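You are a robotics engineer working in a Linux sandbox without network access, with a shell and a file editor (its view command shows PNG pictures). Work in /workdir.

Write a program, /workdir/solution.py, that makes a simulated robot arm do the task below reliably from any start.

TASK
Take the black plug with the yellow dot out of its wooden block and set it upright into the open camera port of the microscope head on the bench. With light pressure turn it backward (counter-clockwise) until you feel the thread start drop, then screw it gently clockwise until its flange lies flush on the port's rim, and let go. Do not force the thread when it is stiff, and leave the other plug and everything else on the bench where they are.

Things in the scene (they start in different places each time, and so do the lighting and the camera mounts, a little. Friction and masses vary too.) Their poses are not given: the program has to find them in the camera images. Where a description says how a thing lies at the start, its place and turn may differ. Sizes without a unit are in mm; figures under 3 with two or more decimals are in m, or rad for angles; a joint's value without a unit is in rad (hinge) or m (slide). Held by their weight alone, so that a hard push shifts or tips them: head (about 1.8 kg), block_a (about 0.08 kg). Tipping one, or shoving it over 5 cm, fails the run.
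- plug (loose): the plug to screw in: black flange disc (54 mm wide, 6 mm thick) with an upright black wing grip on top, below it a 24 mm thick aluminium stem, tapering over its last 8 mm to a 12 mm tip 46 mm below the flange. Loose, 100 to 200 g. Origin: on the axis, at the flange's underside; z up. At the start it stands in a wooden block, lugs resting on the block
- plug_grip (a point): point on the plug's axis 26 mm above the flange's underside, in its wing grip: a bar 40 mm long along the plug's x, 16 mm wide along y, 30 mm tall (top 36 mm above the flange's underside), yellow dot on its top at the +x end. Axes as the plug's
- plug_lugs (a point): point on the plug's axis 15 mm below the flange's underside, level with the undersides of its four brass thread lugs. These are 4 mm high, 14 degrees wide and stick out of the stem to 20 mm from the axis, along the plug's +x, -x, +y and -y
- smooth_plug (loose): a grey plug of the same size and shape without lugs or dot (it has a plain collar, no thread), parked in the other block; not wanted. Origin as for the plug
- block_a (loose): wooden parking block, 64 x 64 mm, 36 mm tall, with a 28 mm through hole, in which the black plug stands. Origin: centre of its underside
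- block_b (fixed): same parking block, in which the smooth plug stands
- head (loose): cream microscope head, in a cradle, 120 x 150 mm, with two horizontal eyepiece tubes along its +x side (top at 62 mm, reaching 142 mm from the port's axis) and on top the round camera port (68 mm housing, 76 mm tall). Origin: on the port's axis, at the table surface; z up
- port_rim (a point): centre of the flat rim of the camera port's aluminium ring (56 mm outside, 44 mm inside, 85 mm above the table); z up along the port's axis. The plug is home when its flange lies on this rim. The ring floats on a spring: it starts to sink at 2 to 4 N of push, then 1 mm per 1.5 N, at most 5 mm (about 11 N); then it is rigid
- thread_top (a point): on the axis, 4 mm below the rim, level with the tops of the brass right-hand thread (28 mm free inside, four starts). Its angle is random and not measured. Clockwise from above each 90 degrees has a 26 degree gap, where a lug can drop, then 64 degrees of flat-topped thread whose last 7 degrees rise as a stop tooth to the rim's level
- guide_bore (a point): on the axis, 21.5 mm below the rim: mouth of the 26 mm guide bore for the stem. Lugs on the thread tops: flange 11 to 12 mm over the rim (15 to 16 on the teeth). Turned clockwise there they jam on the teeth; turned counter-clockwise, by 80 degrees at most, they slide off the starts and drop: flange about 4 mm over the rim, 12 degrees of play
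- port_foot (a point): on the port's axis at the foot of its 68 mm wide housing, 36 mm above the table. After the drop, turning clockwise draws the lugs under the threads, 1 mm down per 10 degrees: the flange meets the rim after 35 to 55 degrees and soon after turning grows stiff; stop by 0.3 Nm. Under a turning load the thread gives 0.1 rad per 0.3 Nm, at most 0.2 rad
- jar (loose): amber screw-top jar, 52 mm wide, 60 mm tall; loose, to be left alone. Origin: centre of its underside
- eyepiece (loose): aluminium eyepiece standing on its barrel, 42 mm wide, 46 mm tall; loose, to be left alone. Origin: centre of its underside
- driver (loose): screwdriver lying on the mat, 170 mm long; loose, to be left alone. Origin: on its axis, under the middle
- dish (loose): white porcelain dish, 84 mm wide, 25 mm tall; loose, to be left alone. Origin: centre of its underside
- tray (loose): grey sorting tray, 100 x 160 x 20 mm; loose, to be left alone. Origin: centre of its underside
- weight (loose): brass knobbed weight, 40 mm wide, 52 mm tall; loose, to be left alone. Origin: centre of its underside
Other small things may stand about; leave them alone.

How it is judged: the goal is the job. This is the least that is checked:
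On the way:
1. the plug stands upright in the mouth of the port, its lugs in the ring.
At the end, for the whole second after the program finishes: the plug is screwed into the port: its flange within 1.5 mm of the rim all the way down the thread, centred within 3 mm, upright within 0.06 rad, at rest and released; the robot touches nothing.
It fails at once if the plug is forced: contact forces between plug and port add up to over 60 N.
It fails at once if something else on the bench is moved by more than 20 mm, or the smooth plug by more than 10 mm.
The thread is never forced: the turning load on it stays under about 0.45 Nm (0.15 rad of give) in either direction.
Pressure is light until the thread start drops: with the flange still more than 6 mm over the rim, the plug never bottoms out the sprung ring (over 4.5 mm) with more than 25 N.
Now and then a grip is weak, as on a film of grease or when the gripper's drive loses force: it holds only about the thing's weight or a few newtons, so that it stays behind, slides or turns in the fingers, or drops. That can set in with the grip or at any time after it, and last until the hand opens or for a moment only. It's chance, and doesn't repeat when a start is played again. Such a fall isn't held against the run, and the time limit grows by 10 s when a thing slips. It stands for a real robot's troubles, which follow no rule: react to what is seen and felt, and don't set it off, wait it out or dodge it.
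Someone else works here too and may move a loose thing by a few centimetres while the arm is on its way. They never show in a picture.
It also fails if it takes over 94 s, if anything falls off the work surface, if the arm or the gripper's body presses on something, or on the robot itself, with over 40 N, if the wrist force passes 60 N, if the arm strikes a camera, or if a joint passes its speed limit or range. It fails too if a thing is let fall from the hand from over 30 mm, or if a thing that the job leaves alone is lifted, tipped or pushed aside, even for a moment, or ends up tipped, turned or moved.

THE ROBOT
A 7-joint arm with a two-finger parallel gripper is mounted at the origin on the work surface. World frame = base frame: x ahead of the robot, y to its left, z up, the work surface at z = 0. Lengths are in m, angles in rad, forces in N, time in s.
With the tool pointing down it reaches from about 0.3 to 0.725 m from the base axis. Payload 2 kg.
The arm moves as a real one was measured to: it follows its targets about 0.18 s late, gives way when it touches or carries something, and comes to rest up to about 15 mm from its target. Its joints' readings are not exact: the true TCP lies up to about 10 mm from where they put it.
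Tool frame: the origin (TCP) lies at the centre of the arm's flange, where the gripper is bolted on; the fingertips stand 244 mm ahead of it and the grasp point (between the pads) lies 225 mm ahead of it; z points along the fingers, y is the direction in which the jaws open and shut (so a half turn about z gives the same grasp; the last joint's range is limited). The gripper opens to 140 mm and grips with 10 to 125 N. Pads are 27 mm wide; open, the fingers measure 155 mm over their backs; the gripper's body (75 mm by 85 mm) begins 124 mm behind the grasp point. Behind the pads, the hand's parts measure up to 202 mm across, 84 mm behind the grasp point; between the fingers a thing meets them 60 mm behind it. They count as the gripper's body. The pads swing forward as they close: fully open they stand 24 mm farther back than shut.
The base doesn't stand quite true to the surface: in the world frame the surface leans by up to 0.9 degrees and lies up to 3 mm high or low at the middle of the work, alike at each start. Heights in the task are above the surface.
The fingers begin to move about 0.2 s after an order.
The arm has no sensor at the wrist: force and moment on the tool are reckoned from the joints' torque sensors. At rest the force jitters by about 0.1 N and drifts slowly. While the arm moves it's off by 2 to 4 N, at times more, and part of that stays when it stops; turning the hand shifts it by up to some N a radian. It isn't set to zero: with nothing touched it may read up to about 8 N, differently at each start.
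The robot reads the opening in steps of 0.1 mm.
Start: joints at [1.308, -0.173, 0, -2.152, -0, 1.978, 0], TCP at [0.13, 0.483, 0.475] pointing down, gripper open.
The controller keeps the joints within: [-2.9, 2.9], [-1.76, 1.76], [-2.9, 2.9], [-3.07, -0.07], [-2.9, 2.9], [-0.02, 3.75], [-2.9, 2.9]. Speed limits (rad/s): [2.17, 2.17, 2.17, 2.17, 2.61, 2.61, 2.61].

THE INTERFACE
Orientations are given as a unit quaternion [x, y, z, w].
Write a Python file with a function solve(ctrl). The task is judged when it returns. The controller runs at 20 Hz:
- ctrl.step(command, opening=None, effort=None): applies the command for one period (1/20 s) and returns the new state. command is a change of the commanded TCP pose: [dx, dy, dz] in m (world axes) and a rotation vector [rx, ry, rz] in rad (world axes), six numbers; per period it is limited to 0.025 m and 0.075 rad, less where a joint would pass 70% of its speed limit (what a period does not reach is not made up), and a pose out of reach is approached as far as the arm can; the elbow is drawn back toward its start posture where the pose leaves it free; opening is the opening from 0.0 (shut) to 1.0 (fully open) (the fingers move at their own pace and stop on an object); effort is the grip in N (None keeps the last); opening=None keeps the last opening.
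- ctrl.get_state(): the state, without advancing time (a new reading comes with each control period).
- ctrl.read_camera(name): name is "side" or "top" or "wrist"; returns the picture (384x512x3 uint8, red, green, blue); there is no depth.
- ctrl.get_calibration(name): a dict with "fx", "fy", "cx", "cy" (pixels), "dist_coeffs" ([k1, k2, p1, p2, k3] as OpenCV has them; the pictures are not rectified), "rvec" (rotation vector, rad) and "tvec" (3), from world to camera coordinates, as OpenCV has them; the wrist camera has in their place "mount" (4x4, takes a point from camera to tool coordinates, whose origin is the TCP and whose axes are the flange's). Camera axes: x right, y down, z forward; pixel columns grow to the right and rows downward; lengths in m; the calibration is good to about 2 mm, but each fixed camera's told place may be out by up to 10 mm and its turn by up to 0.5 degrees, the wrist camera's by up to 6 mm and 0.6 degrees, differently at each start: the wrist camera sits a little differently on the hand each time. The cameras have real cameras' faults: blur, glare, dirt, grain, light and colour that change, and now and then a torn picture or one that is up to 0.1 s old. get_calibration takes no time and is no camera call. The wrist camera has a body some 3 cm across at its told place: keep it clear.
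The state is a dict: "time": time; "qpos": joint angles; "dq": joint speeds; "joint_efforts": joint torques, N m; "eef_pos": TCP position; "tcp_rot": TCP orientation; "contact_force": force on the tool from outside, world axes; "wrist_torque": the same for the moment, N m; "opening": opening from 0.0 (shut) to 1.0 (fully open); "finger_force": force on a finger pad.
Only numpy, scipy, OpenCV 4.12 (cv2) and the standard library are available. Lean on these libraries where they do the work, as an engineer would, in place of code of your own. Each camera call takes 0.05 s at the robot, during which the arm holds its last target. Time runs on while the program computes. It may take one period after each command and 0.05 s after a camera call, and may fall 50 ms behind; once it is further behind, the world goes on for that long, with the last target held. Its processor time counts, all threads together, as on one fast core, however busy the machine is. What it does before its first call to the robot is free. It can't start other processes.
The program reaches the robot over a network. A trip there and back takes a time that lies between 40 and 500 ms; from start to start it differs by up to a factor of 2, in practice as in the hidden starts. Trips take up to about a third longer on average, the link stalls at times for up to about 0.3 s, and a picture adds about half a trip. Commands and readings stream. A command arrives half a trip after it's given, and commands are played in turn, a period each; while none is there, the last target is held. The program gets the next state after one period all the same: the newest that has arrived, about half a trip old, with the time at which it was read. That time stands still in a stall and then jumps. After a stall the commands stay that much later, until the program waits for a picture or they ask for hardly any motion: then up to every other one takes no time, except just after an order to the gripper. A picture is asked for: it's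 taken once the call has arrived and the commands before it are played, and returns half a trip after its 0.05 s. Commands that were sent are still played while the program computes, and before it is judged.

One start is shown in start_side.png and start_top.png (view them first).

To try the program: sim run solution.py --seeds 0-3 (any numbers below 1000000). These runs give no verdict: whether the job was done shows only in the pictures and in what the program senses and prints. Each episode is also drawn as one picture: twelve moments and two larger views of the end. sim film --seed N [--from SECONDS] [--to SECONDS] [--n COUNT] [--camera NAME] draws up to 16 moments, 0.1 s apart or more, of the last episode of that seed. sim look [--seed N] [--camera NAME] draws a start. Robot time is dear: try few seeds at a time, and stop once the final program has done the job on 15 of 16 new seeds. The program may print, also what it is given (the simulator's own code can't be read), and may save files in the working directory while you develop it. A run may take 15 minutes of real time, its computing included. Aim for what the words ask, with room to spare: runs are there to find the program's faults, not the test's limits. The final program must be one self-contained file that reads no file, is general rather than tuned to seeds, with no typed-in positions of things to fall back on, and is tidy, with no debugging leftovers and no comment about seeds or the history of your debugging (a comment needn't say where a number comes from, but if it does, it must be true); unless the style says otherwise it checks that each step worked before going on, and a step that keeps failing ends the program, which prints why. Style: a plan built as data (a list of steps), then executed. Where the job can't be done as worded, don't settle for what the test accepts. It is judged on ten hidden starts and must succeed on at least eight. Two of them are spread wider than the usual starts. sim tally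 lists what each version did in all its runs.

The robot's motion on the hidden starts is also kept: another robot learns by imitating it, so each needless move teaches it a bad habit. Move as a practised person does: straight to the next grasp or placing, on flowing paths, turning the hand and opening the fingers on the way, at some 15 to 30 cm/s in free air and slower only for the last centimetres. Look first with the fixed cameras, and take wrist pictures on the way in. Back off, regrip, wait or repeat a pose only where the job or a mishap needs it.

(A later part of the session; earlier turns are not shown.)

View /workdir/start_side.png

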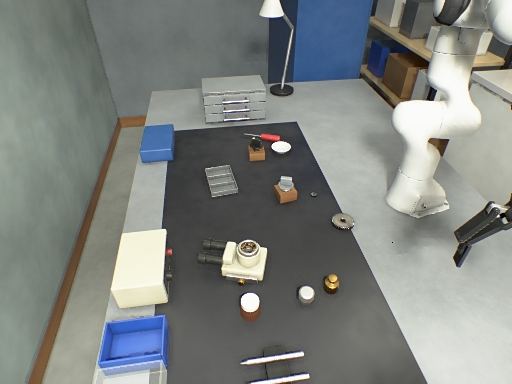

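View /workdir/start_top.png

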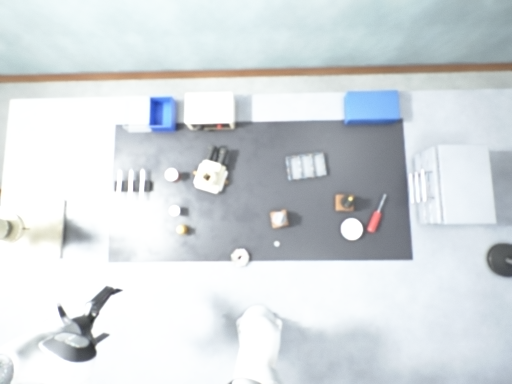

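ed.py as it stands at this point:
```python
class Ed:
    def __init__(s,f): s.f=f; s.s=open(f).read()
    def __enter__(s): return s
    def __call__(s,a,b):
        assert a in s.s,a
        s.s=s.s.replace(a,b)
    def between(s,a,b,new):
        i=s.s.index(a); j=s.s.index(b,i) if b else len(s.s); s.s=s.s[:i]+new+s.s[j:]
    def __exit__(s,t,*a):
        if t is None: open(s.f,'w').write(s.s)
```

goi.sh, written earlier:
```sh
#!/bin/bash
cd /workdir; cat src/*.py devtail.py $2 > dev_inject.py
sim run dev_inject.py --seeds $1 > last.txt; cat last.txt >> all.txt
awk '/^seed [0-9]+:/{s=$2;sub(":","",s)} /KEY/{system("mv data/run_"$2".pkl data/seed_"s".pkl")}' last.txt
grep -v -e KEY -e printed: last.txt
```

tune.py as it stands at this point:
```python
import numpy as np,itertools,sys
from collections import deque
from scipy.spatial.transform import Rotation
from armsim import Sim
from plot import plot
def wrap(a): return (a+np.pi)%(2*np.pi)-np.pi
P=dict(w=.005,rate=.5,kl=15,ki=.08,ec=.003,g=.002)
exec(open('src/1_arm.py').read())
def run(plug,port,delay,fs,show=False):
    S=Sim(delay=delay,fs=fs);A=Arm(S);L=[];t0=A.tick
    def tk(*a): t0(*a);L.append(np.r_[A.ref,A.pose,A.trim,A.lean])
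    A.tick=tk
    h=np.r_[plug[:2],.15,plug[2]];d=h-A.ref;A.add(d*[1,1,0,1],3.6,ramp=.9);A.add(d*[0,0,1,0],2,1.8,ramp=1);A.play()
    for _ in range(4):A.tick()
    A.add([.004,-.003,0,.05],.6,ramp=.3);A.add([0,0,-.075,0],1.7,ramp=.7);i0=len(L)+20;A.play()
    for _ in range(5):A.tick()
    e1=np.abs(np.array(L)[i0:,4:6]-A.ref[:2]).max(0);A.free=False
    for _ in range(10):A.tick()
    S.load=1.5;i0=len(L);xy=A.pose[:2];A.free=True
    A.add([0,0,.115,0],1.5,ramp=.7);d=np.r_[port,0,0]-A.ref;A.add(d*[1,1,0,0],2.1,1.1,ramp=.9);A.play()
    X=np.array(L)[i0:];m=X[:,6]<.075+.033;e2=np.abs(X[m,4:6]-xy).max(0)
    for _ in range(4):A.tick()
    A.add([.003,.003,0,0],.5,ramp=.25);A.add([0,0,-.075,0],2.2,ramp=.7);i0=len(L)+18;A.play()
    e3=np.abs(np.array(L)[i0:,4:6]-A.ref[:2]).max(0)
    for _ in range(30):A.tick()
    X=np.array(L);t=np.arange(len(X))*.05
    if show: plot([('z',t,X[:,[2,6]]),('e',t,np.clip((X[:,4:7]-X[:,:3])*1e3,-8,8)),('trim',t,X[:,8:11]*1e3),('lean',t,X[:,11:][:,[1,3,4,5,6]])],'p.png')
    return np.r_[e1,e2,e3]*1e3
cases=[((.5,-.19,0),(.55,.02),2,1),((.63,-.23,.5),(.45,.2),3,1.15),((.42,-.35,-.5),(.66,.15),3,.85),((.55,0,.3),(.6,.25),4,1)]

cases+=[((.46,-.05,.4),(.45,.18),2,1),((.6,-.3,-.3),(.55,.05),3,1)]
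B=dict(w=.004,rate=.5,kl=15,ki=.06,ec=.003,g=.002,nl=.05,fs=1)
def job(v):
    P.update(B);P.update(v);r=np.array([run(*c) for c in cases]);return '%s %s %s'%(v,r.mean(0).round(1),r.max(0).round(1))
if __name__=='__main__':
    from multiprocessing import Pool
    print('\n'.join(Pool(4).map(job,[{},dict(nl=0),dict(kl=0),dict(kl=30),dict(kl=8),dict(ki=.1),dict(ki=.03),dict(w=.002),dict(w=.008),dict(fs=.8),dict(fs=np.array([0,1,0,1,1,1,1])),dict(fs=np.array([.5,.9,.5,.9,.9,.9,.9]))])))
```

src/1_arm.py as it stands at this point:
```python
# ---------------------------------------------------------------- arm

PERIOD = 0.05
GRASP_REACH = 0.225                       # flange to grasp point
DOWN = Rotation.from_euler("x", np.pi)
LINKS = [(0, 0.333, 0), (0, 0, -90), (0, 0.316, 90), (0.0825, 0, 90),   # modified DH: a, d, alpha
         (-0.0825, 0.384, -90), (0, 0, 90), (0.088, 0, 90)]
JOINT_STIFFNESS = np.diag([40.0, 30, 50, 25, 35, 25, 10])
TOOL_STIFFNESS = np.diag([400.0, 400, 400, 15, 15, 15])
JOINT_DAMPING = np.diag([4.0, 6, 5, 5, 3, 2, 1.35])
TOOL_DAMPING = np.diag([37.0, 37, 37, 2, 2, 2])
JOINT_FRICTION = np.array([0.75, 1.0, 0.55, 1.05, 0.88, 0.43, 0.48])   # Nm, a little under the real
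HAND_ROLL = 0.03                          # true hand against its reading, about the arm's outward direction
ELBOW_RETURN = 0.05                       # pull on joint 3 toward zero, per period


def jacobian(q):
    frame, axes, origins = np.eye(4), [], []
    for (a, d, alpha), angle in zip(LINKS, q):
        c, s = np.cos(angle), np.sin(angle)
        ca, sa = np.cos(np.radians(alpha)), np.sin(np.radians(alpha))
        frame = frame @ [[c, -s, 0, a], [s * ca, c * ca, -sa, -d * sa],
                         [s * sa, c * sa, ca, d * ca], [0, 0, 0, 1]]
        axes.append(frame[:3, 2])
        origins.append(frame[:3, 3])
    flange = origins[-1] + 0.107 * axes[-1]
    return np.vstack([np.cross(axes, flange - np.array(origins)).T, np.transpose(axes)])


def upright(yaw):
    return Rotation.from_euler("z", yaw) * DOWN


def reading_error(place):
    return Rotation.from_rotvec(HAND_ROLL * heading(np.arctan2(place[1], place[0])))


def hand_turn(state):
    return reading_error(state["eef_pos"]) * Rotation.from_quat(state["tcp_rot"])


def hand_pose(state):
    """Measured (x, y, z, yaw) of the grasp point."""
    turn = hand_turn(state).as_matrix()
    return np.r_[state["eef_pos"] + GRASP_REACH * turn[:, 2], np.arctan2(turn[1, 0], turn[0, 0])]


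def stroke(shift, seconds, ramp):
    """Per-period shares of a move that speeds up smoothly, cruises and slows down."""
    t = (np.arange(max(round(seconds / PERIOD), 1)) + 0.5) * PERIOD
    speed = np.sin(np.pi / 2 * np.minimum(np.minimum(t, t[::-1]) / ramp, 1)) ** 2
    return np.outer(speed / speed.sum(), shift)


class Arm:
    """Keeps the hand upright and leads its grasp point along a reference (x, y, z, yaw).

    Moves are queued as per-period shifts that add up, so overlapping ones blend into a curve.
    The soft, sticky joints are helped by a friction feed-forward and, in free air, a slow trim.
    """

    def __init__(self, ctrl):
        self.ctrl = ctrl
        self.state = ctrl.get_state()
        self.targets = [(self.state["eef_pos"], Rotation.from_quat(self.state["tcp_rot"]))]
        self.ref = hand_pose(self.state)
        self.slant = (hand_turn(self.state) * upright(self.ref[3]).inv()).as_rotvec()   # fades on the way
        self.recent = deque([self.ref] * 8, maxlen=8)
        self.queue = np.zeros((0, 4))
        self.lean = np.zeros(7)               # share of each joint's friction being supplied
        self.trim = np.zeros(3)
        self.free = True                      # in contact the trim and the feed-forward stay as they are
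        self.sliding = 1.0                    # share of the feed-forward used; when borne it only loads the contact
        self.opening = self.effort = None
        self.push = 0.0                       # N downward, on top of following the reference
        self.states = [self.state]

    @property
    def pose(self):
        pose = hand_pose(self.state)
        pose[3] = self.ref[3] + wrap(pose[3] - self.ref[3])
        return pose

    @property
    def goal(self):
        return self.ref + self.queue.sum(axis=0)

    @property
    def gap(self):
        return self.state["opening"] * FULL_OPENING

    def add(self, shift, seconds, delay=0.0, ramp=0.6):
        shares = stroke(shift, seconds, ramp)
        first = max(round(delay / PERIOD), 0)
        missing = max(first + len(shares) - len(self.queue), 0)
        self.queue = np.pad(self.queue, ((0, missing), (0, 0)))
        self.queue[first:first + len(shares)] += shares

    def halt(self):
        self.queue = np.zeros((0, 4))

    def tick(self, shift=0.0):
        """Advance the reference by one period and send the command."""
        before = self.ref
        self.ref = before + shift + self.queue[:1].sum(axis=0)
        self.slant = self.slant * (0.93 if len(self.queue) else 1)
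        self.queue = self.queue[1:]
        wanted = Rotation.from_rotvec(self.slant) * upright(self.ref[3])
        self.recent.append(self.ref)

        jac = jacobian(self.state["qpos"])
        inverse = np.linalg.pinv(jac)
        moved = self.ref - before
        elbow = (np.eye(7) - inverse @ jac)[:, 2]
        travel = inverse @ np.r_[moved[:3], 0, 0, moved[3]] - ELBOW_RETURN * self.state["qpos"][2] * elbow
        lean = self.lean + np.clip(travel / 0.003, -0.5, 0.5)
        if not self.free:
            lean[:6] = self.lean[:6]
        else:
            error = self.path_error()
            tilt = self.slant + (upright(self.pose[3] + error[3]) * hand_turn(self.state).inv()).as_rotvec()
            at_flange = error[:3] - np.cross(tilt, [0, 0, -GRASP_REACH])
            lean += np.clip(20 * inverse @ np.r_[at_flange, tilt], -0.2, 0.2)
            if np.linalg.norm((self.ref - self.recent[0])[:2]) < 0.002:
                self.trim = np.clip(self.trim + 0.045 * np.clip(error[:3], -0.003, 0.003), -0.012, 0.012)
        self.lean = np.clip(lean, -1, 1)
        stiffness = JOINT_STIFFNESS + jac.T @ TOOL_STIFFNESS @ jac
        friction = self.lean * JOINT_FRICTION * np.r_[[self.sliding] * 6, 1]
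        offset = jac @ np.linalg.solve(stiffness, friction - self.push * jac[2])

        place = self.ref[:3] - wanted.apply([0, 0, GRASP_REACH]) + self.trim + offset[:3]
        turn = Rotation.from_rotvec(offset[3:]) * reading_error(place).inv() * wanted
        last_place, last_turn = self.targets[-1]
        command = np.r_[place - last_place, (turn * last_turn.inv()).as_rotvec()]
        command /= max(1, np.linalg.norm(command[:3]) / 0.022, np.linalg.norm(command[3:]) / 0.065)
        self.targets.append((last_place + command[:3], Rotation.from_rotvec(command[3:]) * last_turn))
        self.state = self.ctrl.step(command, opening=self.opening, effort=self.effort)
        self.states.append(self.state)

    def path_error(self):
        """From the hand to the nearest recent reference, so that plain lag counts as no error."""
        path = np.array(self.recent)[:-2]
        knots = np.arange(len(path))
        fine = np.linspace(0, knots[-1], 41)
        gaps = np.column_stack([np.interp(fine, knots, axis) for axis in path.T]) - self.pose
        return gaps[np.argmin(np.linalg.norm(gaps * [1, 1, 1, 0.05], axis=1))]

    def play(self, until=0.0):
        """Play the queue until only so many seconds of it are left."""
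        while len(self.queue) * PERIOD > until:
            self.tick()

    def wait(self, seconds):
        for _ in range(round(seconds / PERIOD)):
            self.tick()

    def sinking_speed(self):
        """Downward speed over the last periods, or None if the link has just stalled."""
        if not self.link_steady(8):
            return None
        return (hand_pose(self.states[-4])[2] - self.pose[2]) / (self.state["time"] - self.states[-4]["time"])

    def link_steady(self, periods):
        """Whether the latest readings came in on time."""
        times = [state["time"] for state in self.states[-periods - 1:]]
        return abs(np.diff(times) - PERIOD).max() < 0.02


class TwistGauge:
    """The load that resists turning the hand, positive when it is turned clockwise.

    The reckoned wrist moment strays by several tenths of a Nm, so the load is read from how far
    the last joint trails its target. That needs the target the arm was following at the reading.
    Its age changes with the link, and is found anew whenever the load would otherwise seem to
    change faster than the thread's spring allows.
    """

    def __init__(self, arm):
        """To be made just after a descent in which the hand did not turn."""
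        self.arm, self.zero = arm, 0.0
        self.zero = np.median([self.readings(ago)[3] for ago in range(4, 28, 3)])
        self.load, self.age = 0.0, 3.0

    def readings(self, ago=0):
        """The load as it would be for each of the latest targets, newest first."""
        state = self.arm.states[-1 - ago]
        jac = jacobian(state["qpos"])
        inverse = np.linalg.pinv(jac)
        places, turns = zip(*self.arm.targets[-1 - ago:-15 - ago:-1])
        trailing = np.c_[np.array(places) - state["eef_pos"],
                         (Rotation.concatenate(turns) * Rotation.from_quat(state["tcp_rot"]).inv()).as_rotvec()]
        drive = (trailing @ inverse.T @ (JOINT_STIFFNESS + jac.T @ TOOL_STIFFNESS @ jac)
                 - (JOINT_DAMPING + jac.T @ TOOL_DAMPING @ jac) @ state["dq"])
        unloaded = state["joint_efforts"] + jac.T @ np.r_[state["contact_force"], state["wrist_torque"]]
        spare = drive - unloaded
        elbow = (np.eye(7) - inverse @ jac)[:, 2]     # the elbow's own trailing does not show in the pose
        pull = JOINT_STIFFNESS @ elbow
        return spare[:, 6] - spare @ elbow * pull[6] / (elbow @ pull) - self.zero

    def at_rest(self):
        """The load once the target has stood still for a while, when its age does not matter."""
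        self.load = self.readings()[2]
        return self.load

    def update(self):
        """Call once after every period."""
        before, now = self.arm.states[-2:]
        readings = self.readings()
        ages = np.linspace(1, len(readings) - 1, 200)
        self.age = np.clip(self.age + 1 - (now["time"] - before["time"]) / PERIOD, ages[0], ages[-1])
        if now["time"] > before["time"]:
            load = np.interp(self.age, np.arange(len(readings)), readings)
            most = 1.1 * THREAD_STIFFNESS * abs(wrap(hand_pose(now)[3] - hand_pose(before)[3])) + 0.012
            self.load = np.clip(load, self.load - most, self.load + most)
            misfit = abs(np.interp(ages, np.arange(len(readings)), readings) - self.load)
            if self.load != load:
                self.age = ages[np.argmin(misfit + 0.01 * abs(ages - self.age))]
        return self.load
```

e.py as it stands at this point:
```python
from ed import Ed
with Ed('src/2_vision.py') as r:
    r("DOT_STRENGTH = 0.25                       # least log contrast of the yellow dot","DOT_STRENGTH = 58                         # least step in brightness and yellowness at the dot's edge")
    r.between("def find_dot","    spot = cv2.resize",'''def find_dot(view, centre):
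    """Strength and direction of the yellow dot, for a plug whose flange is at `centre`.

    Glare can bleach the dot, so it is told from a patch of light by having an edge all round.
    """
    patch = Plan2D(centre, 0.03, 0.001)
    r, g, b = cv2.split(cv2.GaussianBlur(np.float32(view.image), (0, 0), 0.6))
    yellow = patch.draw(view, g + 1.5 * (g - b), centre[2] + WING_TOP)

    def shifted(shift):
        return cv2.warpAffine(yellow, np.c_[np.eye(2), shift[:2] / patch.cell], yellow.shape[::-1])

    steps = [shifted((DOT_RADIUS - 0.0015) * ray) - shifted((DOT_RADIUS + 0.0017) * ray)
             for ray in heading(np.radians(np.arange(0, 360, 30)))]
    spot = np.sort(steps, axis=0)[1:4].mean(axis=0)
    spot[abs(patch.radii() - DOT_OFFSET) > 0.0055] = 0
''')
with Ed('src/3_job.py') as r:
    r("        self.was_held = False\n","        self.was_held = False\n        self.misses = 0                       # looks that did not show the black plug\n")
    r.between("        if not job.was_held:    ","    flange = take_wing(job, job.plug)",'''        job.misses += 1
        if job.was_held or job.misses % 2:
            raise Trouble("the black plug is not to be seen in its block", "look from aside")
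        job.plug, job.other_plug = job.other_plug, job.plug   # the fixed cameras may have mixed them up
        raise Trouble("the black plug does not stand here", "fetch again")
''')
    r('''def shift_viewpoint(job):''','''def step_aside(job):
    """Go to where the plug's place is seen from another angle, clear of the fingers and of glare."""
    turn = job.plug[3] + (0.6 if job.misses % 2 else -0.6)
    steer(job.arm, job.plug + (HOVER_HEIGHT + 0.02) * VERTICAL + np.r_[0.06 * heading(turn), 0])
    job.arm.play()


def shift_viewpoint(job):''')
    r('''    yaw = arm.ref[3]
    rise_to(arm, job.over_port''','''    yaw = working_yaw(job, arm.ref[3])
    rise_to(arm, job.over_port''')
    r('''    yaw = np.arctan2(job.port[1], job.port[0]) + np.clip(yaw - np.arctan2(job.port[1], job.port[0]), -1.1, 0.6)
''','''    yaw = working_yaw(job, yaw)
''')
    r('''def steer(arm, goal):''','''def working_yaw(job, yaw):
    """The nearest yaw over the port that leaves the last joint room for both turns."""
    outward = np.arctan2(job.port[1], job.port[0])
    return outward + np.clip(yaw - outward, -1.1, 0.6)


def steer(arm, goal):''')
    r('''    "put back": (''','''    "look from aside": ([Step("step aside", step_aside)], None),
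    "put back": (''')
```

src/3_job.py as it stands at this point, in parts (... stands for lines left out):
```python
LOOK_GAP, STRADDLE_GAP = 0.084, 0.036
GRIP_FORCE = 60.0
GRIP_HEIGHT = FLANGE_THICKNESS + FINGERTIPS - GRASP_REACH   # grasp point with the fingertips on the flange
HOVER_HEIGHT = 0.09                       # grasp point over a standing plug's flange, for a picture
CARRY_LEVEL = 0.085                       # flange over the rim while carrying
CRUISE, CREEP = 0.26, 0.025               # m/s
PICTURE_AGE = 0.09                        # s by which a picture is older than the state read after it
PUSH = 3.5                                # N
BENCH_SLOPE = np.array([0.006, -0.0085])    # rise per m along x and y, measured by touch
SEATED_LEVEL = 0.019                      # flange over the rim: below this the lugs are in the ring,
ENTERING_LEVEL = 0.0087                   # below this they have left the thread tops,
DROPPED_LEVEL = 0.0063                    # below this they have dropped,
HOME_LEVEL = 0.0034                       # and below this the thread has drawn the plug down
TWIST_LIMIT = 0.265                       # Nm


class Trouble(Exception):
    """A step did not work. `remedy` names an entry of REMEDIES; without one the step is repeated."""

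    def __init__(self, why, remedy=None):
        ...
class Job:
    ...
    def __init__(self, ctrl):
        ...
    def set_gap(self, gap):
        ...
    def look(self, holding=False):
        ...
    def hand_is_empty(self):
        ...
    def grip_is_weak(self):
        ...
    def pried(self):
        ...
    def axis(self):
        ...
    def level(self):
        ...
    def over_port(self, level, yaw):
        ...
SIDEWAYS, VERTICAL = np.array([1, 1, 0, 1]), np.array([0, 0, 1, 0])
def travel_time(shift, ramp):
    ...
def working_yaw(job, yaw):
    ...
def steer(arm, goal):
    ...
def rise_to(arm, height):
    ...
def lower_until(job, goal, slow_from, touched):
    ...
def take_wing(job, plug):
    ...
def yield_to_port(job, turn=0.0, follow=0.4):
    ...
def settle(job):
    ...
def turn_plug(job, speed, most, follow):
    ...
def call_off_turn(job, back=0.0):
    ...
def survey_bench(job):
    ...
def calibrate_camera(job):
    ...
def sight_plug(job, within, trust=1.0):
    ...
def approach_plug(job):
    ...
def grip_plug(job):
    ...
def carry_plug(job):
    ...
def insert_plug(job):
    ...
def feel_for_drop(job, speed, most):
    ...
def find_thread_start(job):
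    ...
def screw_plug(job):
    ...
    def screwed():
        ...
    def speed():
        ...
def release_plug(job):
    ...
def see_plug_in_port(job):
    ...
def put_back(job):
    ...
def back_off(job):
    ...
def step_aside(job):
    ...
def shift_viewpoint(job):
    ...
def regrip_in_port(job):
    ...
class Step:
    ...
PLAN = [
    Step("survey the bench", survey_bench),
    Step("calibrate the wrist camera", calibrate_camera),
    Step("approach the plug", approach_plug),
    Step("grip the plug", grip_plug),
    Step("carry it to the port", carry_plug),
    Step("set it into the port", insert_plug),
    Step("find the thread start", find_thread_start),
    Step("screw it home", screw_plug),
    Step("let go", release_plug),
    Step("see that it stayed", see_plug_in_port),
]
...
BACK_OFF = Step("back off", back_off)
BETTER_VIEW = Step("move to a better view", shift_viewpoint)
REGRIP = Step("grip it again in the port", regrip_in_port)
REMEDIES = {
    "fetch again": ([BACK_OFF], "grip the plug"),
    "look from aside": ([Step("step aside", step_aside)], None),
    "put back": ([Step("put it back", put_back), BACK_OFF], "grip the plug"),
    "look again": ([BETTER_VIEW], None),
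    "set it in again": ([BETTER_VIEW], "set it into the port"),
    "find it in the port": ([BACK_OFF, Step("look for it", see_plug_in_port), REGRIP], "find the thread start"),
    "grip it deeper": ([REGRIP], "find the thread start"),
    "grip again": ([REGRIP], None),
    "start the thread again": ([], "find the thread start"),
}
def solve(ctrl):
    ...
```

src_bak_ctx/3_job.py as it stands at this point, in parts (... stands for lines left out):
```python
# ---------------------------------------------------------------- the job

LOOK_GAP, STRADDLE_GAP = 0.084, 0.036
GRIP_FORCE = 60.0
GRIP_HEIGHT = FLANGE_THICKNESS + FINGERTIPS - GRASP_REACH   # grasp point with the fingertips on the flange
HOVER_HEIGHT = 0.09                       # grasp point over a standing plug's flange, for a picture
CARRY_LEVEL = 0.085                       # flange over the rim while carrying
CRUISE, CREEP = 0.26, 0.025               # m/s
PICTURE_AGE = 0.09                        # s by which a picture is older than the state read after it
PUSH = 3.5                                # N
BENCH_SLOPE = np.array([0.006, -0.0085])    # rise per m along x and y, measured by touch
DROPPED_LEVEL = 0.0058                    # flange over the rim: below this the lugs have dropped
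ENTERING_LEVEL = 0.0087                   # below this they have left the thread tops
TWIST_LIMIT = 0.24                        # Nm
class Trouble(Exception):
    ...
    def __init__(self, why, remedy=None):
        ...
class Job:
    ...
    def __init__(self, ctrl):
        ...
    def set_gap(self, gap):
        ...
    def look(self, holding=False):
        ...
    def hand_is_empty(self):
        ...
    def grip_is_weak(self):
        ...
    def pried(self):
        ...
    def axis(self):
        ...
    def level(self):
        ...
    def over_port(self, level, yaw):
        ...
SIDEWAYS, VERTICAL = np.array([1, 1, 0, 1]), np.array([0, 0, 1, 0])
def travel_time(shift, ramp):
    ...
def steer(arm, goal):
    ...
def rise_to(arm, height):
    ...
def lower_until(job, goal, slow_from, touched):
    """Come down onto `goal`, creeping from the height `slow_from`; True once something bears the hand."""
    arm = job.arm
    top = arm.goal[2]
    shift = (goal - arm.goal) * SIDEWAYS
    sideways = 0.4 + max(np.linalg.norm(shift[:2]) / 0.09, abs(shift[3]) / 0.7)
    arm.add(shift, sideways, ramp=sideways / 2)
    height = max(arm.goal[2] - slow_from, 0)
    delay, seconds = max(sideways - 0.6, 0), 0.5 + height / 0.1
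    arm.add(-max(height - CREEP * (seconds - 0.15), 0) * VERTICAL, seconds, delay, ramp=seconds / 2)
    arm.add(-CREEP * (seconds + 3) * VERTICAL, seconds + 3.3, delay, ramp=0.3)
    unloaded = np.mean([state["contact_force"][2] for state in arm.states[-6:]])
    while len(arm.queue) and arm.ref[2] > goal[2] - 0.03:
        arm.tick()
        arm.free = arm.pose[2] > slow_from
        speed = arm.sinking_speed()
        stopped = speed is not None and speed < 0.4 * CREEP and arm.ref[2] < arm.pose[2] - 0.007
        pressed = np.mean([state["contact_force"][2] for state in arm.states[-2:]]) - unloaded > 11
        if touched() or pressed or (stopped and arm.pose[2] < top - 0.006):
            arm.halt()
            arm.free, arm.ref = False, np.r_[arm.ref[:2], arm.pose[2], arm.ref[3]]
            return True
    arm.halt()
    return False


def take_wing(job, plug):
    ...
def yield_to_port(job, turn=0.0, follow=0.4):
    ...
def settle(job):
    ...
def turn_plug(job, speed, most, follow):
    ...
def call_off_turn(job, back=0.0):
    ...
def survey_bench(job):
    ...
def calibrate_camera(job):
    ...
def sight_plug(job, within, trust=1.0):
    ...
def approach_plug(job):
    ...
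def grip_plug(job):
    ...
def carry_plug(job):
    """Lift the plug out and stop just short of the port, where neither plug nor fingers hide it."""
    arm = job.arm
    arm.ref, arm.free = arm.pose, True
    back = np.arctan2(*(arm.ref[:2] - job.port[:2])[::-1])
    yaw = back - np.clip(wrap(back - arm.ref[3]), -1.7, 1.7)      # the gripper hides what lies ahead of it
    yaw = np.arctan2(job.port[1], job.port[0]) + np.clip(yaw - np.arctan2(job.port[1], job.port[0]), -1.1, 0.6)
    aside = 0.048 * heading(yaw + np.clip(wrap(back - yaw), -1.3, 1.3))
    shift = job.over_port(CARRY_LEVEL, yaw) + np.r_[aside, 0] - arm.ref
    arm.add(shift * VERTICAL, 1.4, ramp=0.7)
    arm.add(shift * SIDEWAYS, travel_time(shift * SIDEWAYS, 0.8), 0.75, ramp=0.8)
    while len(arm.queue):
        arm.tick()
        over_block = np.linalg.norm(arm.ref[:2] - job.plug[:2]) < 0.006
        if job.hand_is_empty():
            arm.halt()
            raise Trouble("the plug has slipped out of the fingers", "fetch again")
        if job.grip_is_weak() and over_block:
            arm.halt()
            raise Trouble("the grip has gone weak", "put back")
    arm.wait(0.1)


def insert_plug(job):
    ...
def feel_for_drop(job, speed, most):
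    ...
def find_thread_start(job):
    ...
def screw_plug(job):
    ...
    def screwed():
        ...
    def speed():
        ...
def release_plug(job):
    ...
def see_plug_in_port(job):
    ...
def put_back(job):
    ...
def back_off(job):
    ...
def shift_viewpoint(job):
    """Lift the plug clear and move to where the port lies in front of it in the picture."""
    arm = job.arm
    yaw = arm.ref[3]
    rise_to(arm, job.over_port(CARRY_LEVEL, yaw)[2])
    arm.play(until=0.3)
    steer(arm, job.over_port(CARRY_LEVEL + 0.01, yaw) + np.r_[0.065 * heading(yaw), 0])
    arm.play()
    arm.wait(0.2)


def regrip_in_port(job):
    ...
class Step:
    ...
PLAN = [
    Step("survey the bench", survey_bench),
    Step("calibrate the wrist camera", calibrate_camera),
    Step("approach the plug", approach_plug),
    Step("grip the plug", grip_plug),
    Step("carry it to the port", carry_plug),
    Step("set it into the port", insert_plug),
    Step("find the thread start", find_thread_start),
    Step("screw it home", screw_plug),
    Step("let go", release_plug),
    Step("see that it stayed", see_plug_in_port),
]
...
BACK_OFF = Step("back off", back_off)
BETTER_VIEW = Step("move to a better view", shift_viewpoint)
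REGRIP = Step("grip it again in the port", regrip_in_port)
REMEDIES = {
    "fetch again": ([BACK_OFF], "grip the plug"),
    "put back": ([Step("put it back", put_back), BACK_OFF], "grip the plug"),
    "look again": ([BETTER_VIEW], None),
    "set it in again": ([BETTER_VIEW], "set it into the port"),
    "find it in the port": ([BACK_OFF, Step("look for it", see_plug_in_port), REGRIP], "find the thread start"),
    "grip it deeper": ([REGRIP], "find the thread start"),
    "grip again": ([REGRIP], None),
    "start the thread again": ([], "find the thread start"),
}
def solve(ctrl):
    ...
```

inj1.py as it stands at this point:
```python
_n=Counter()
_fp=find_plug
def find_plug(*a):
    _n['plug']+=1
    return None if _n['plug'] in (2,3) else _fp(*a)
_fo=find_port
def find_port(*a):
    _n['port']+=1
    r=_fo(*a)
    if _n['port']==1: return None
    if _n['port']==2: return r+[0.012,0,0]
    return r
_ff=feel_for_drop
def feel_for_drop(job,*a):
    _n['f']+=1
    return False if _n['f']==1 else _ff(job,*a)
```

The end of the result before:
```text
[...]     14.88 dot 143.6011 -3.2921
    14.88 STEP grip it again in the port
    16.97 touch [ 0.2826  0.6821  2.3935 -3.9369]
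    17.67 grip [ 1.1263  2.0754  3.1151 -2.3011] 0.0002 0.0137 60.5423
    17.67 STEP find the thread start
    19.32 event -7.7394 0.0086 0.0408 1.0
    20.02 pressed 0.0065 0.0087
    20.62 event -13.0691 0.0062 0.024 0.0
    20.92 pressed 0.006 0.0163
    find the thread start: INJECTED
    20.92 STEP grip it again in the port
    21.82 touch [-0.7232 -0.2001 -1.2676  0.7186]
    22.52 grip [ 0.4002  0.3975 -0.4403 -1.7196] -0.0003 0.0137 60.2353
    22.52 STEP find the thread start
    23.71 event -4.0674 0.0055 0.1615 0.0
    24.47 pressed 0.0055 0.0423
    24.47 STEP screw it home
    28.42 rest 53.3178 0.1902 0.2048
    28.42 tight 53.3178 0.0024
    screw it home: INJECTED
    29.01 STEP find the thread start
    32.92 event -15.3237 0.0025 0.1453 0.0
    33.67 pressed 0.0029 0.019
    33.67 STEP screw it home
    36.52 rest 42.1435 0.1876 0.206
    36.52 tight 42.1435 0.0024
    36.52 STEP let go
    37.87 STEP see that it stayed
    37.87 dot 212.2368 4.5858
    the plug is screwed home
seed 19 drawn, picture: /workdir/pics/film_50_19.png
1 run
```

```bash
cd /workdir; python3 show.py p 18 13 24; python3 show.py w 18
```

View /workdir/p.png

View /workdir/m.png

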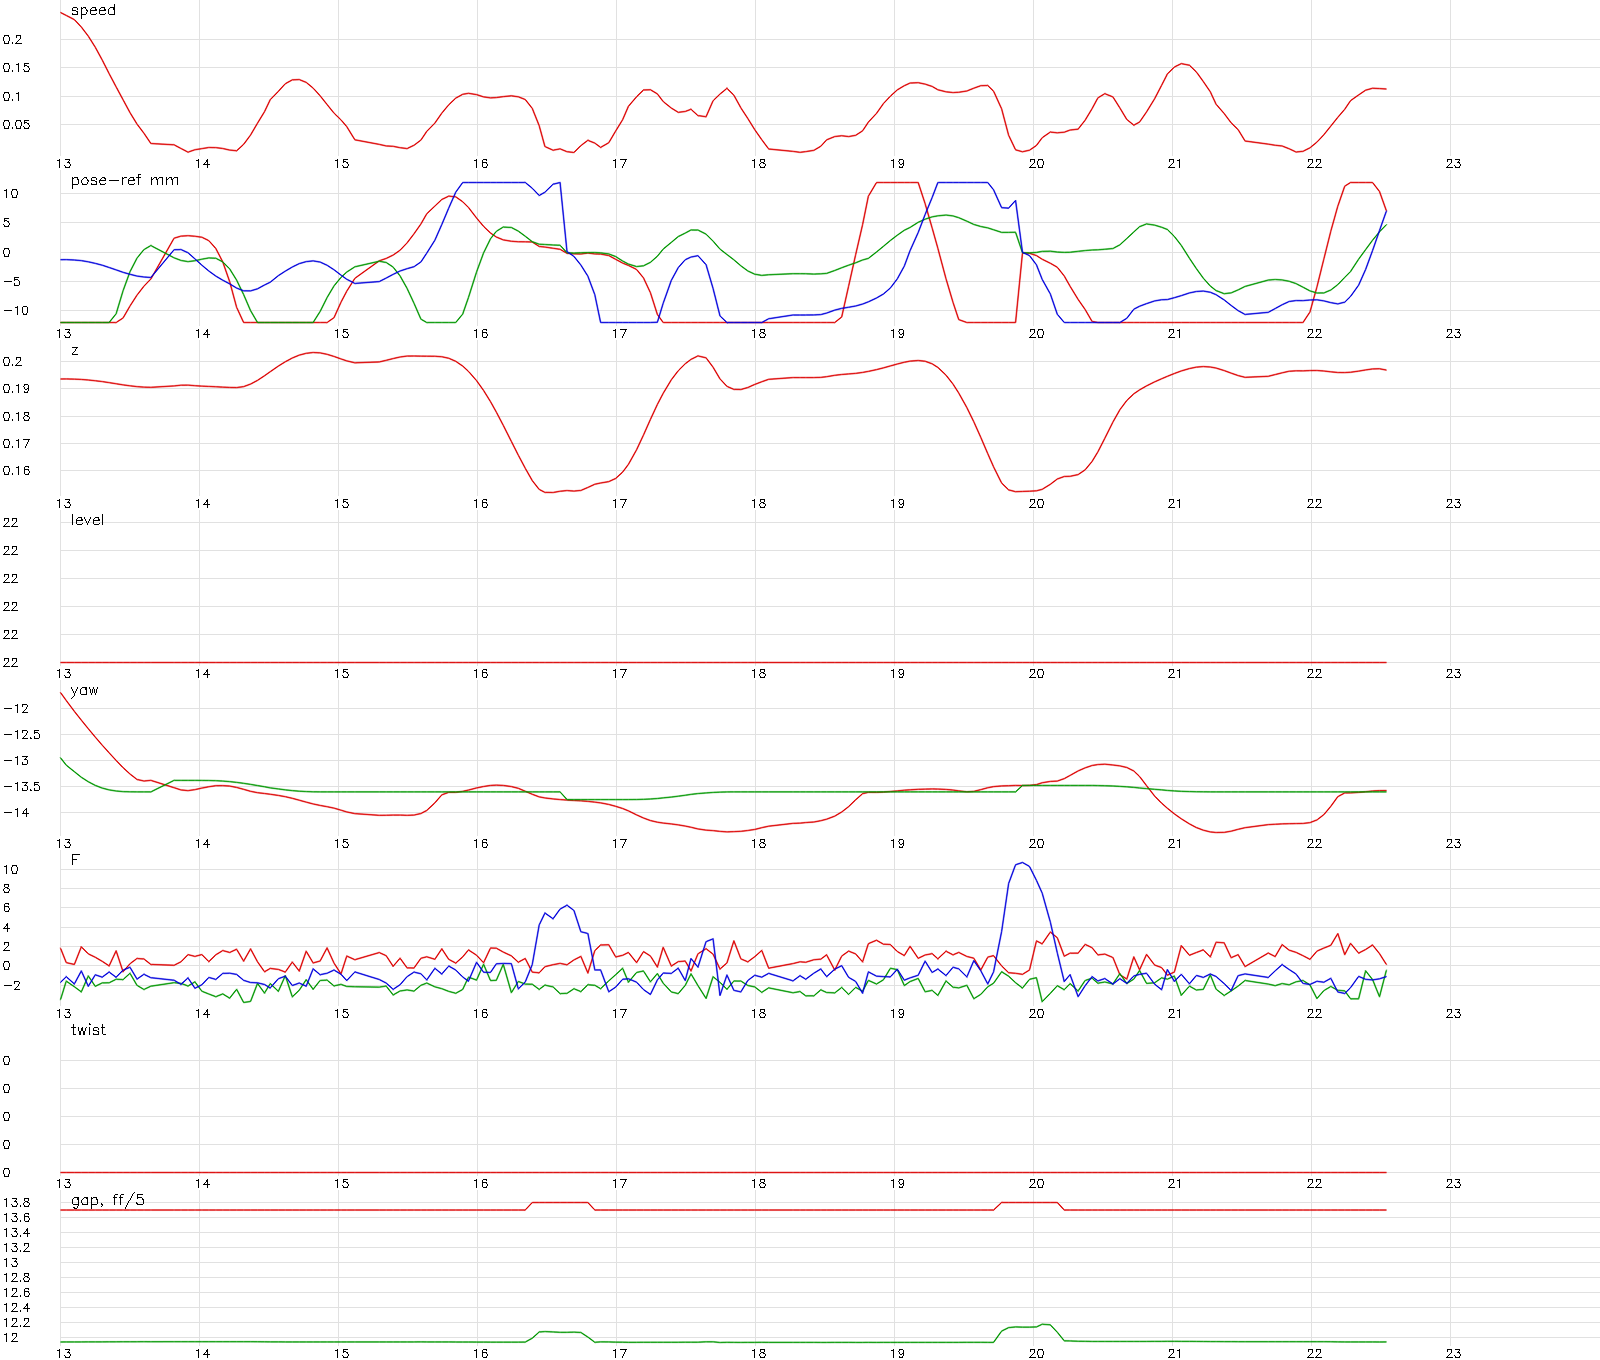

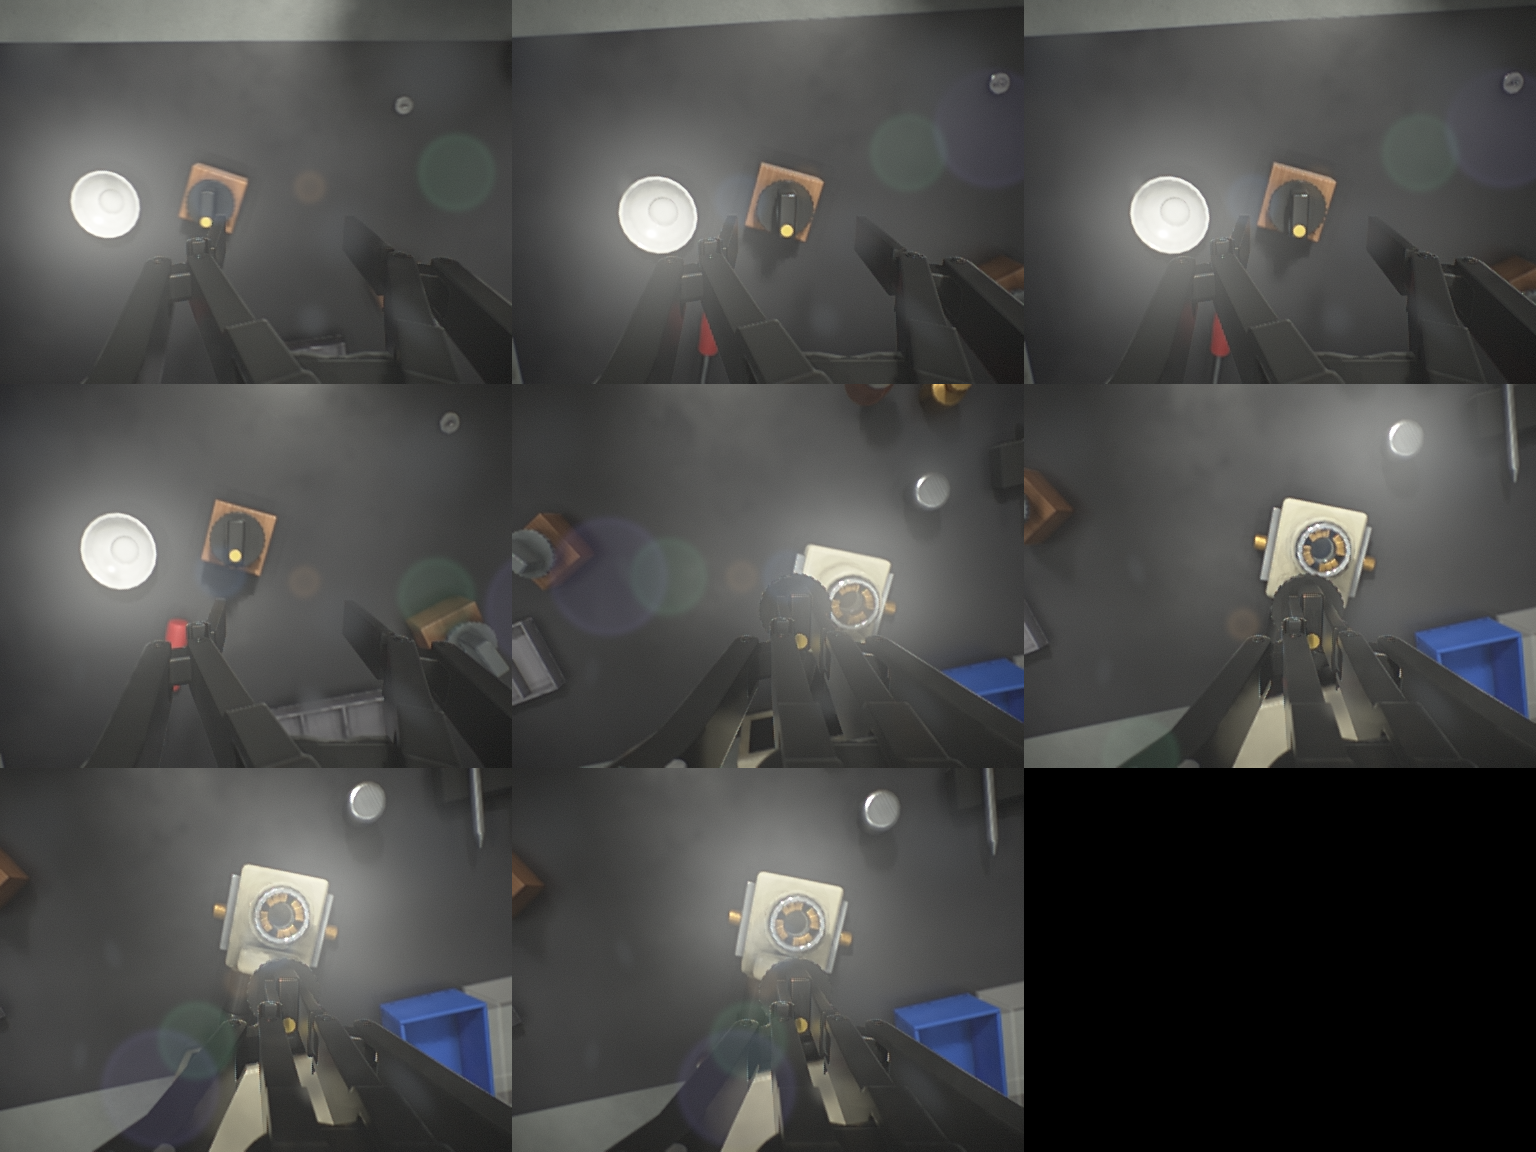

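```bash
cd /workdir; cat > e.py <<'E'
from ed import Ed
with Ed('src/1_arm.py') as r:
    r('''def upright(yaw):''','''def within_reach(place):
    """A place for the downward flange, drawn in so that the elbow stays a little bent."""
    farthest = LINKS[6][0] + np.sqrt(WRIST_REACH ** 2 - (place[2] + FLANGE_LINK - LINKS[0][1]) ** 2)
    return np.r_[place[:2] * min(1, farthest / np.linalg.norm(place[:2])), place[2]]


def upright(yaw):''')
    r("origins[-1] + 0.107 *","origins[-1] + FLANGE_LINK *")
    r("JOINT_STIFFNESS = np","FLANGE_LINK, WRIST_REACH = 0.107, 0.708    # wrist to flange; the most asked from shoulder to wrist\nJOINT_STIFFNESS = np")
    r("place = self.ref[:3] - wanted.apply([0, 0, GRASP_REACH]) + self.trim + offset[:3]","place = within_reach(self.ref[:3] - wanted.apply([0, 0, GRASP_REACH]) + self.trim + offset[:3])")
    r("        command /= max(1, np.linalg.norm(command[:3]) / 0.022, np.linalg.norm(command[3:]) / 0.065)\n",
      "        command /= max(1, np.linalg.norm(command[:3]) / 0.022, np.linalg.norm(command[3:]) / 0.065,\n                       abs(inverse @ command).max() / 0.065)   # under the controller's limits: nothing is lost\n")
with Ed('src/3_job.py') as r:
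    r("DROPPED_LEVEL = 0.0063","DROPPED_LEVEL = 0.0066");r("HOME_LEVEL = 0.0034","HOME_LEVEL = 0.0036")
    r("    top = arm.goal[2]\n","    top = min(arm.goal[2], arm.pose[2])\n")
    r('''def steer(arm, goal):''','''def beside(pose, distance, direction):
    """A viewpoint beside a pose: as near `direction` as the reach allows, and never behind the hand."""
    angles = pose[3] + np.linspace(-1.3, 1.3, 27)
    places = pose[:3] + distance * heading(angles)
    too_far = positive(np.linalg.norm(places[:, :2], axis=1) - EASY_REACH)
    return np.r_[places[np.argmin(abs(wrap(angles - direction)) + 200 * too_far)], pose[3]]


def steer(arm, goal):''')
    r("CRUISE, CREEP =","EASY_REACH = 0.745                        # from the base axis, at these heights\nCRUISE, CREEP =")
    r('''    aside = 0.048 * heading(yaw + np.clip(wrap(back - yaw), -1.3, 1.3))
    shift = job.over_port(CARRY_LEVEL, yaw) + np.r_[aside, 0] - arm.ref
''','''    shift = beside(job.over_port(CARRY_LEVEL, yaw), 0.048, back) - arm.ref
''')
    r("job.plug + (HOVER_HEIGHT + 0.02) * VERTICAL + np.r_[0.06 * heading(turn), 0])","beside(job.plug + (HOVER_HEIGHT + 0.02) * VERTICAL, 0.06, turn))")
    r("job.over_port(CARRY_LEVEL + 0.01, yaw) + np.r_[0.065 * heading(yaw), 0])","beside(job.over_port(CARRY_LEVEL + 0.01, yaw), 0.065, yaw))")
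E
python3 e.py; sed -i "s/in (2,3) else/in () else/" inj1.py; ./goi.sh 18 inj1.py;  python3 show.py p 18 10 34
```

View /workdir/p.png

```text
seed 18: ran (34.73 s, 0.05 s of it while the program computed)
  peaks (forces smoothed over 0.04 s; joint_speed as a share of its limit): {'wrist_N': 7.85, 'joint_speed': 0.38}; upsets: ['head was moved 35 mm at 11.3 s']
    0.00 STEP survey the bench
    0.03 survey [ 0.436 -0.3    0.051  0.   ] [0.656 0.248 0.085]
    0.03 STEP calibrate the wrist camera
        {'x': [-0.0034, 0.0006, 0.0047, -0.001, 0.0002, -0.0012], 'on': 1.0}
    0.62 STEP approach the plug
        {'x': [0.4417, -0.3087, 0.027, -0.0651], 'dot': 183.6659, 'on': 0.6833}
    5.64 STEP grip the plug
        {'x': [0.4406, -0.3102, 0.0271, -0.0435], 'dot': 227.8525, 'on': 0.65}
    7.37 touch [ 1.1117 -0.3631  2.266  -4.4293]
    8.06 grip [ 2.0159 -0.164   3.5086 -4.1163] -0.002 0.0137 59.9957
    8.06 STEP carry it to the port
    11.87 STEP set it into the port
        {'x': [0.6898, 0.2643, 0.023], 'score': [0.0087, 0.0007], 'on': 0.8333}
    set it into the port: the port is not in view
    11.87 STEP move to a better view
    13.23 STEP set it into the port
        {'x': [0.69, 0.2637, 0.0225], 'score': [0.0165, 0.0011], 'on': 1.0}
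    14.90 seated [ 0.7522  1.6372 37.1604 -2.8332] 0.0412
    set it into the port: the lugs did not get down to the thread
    14.90 STEP move to a better view
    16.45 STEP set it into the port
        {'x': [0.6896, 0.2637, 0.0227], 'score': [0.0163, 0.0074], 'on': 1.0}
    19.12 seated [-0.1455  0.2684 12.0425 -0.1918] 0.016
    19.12 STEP find the thread start
    find the thread start: no thread start is felt
    19.12 STEP move to a better view
    20.82 STEP set it into the port
        {'x': [0.6897, 0.264, 0.0227], 'score': [0.0172, 0.0035], 'on': 0.9667}
    23.39 seated [ 0.0518 -0.1504 12.234  -2.2431] 0.0162
    23.39 STEP find the thread start
    27.30 event 51.8887 0.0073 0.0332 1.0
    27.75 pressed 0.0047 -0.0372
    27.75 STEP screw it home
    31.95 rest 55.4792 0.1896 0.2117
    31.95 tight 55.4792 0.0022
    31.95 STEP let go
    33.30 STEP see that it stayed
    33.30 dot 122.4812 3.873
    the plug is screwed home
seed 18 drawn, picture: /workdir/pics/film_51_18.png
1 run
```

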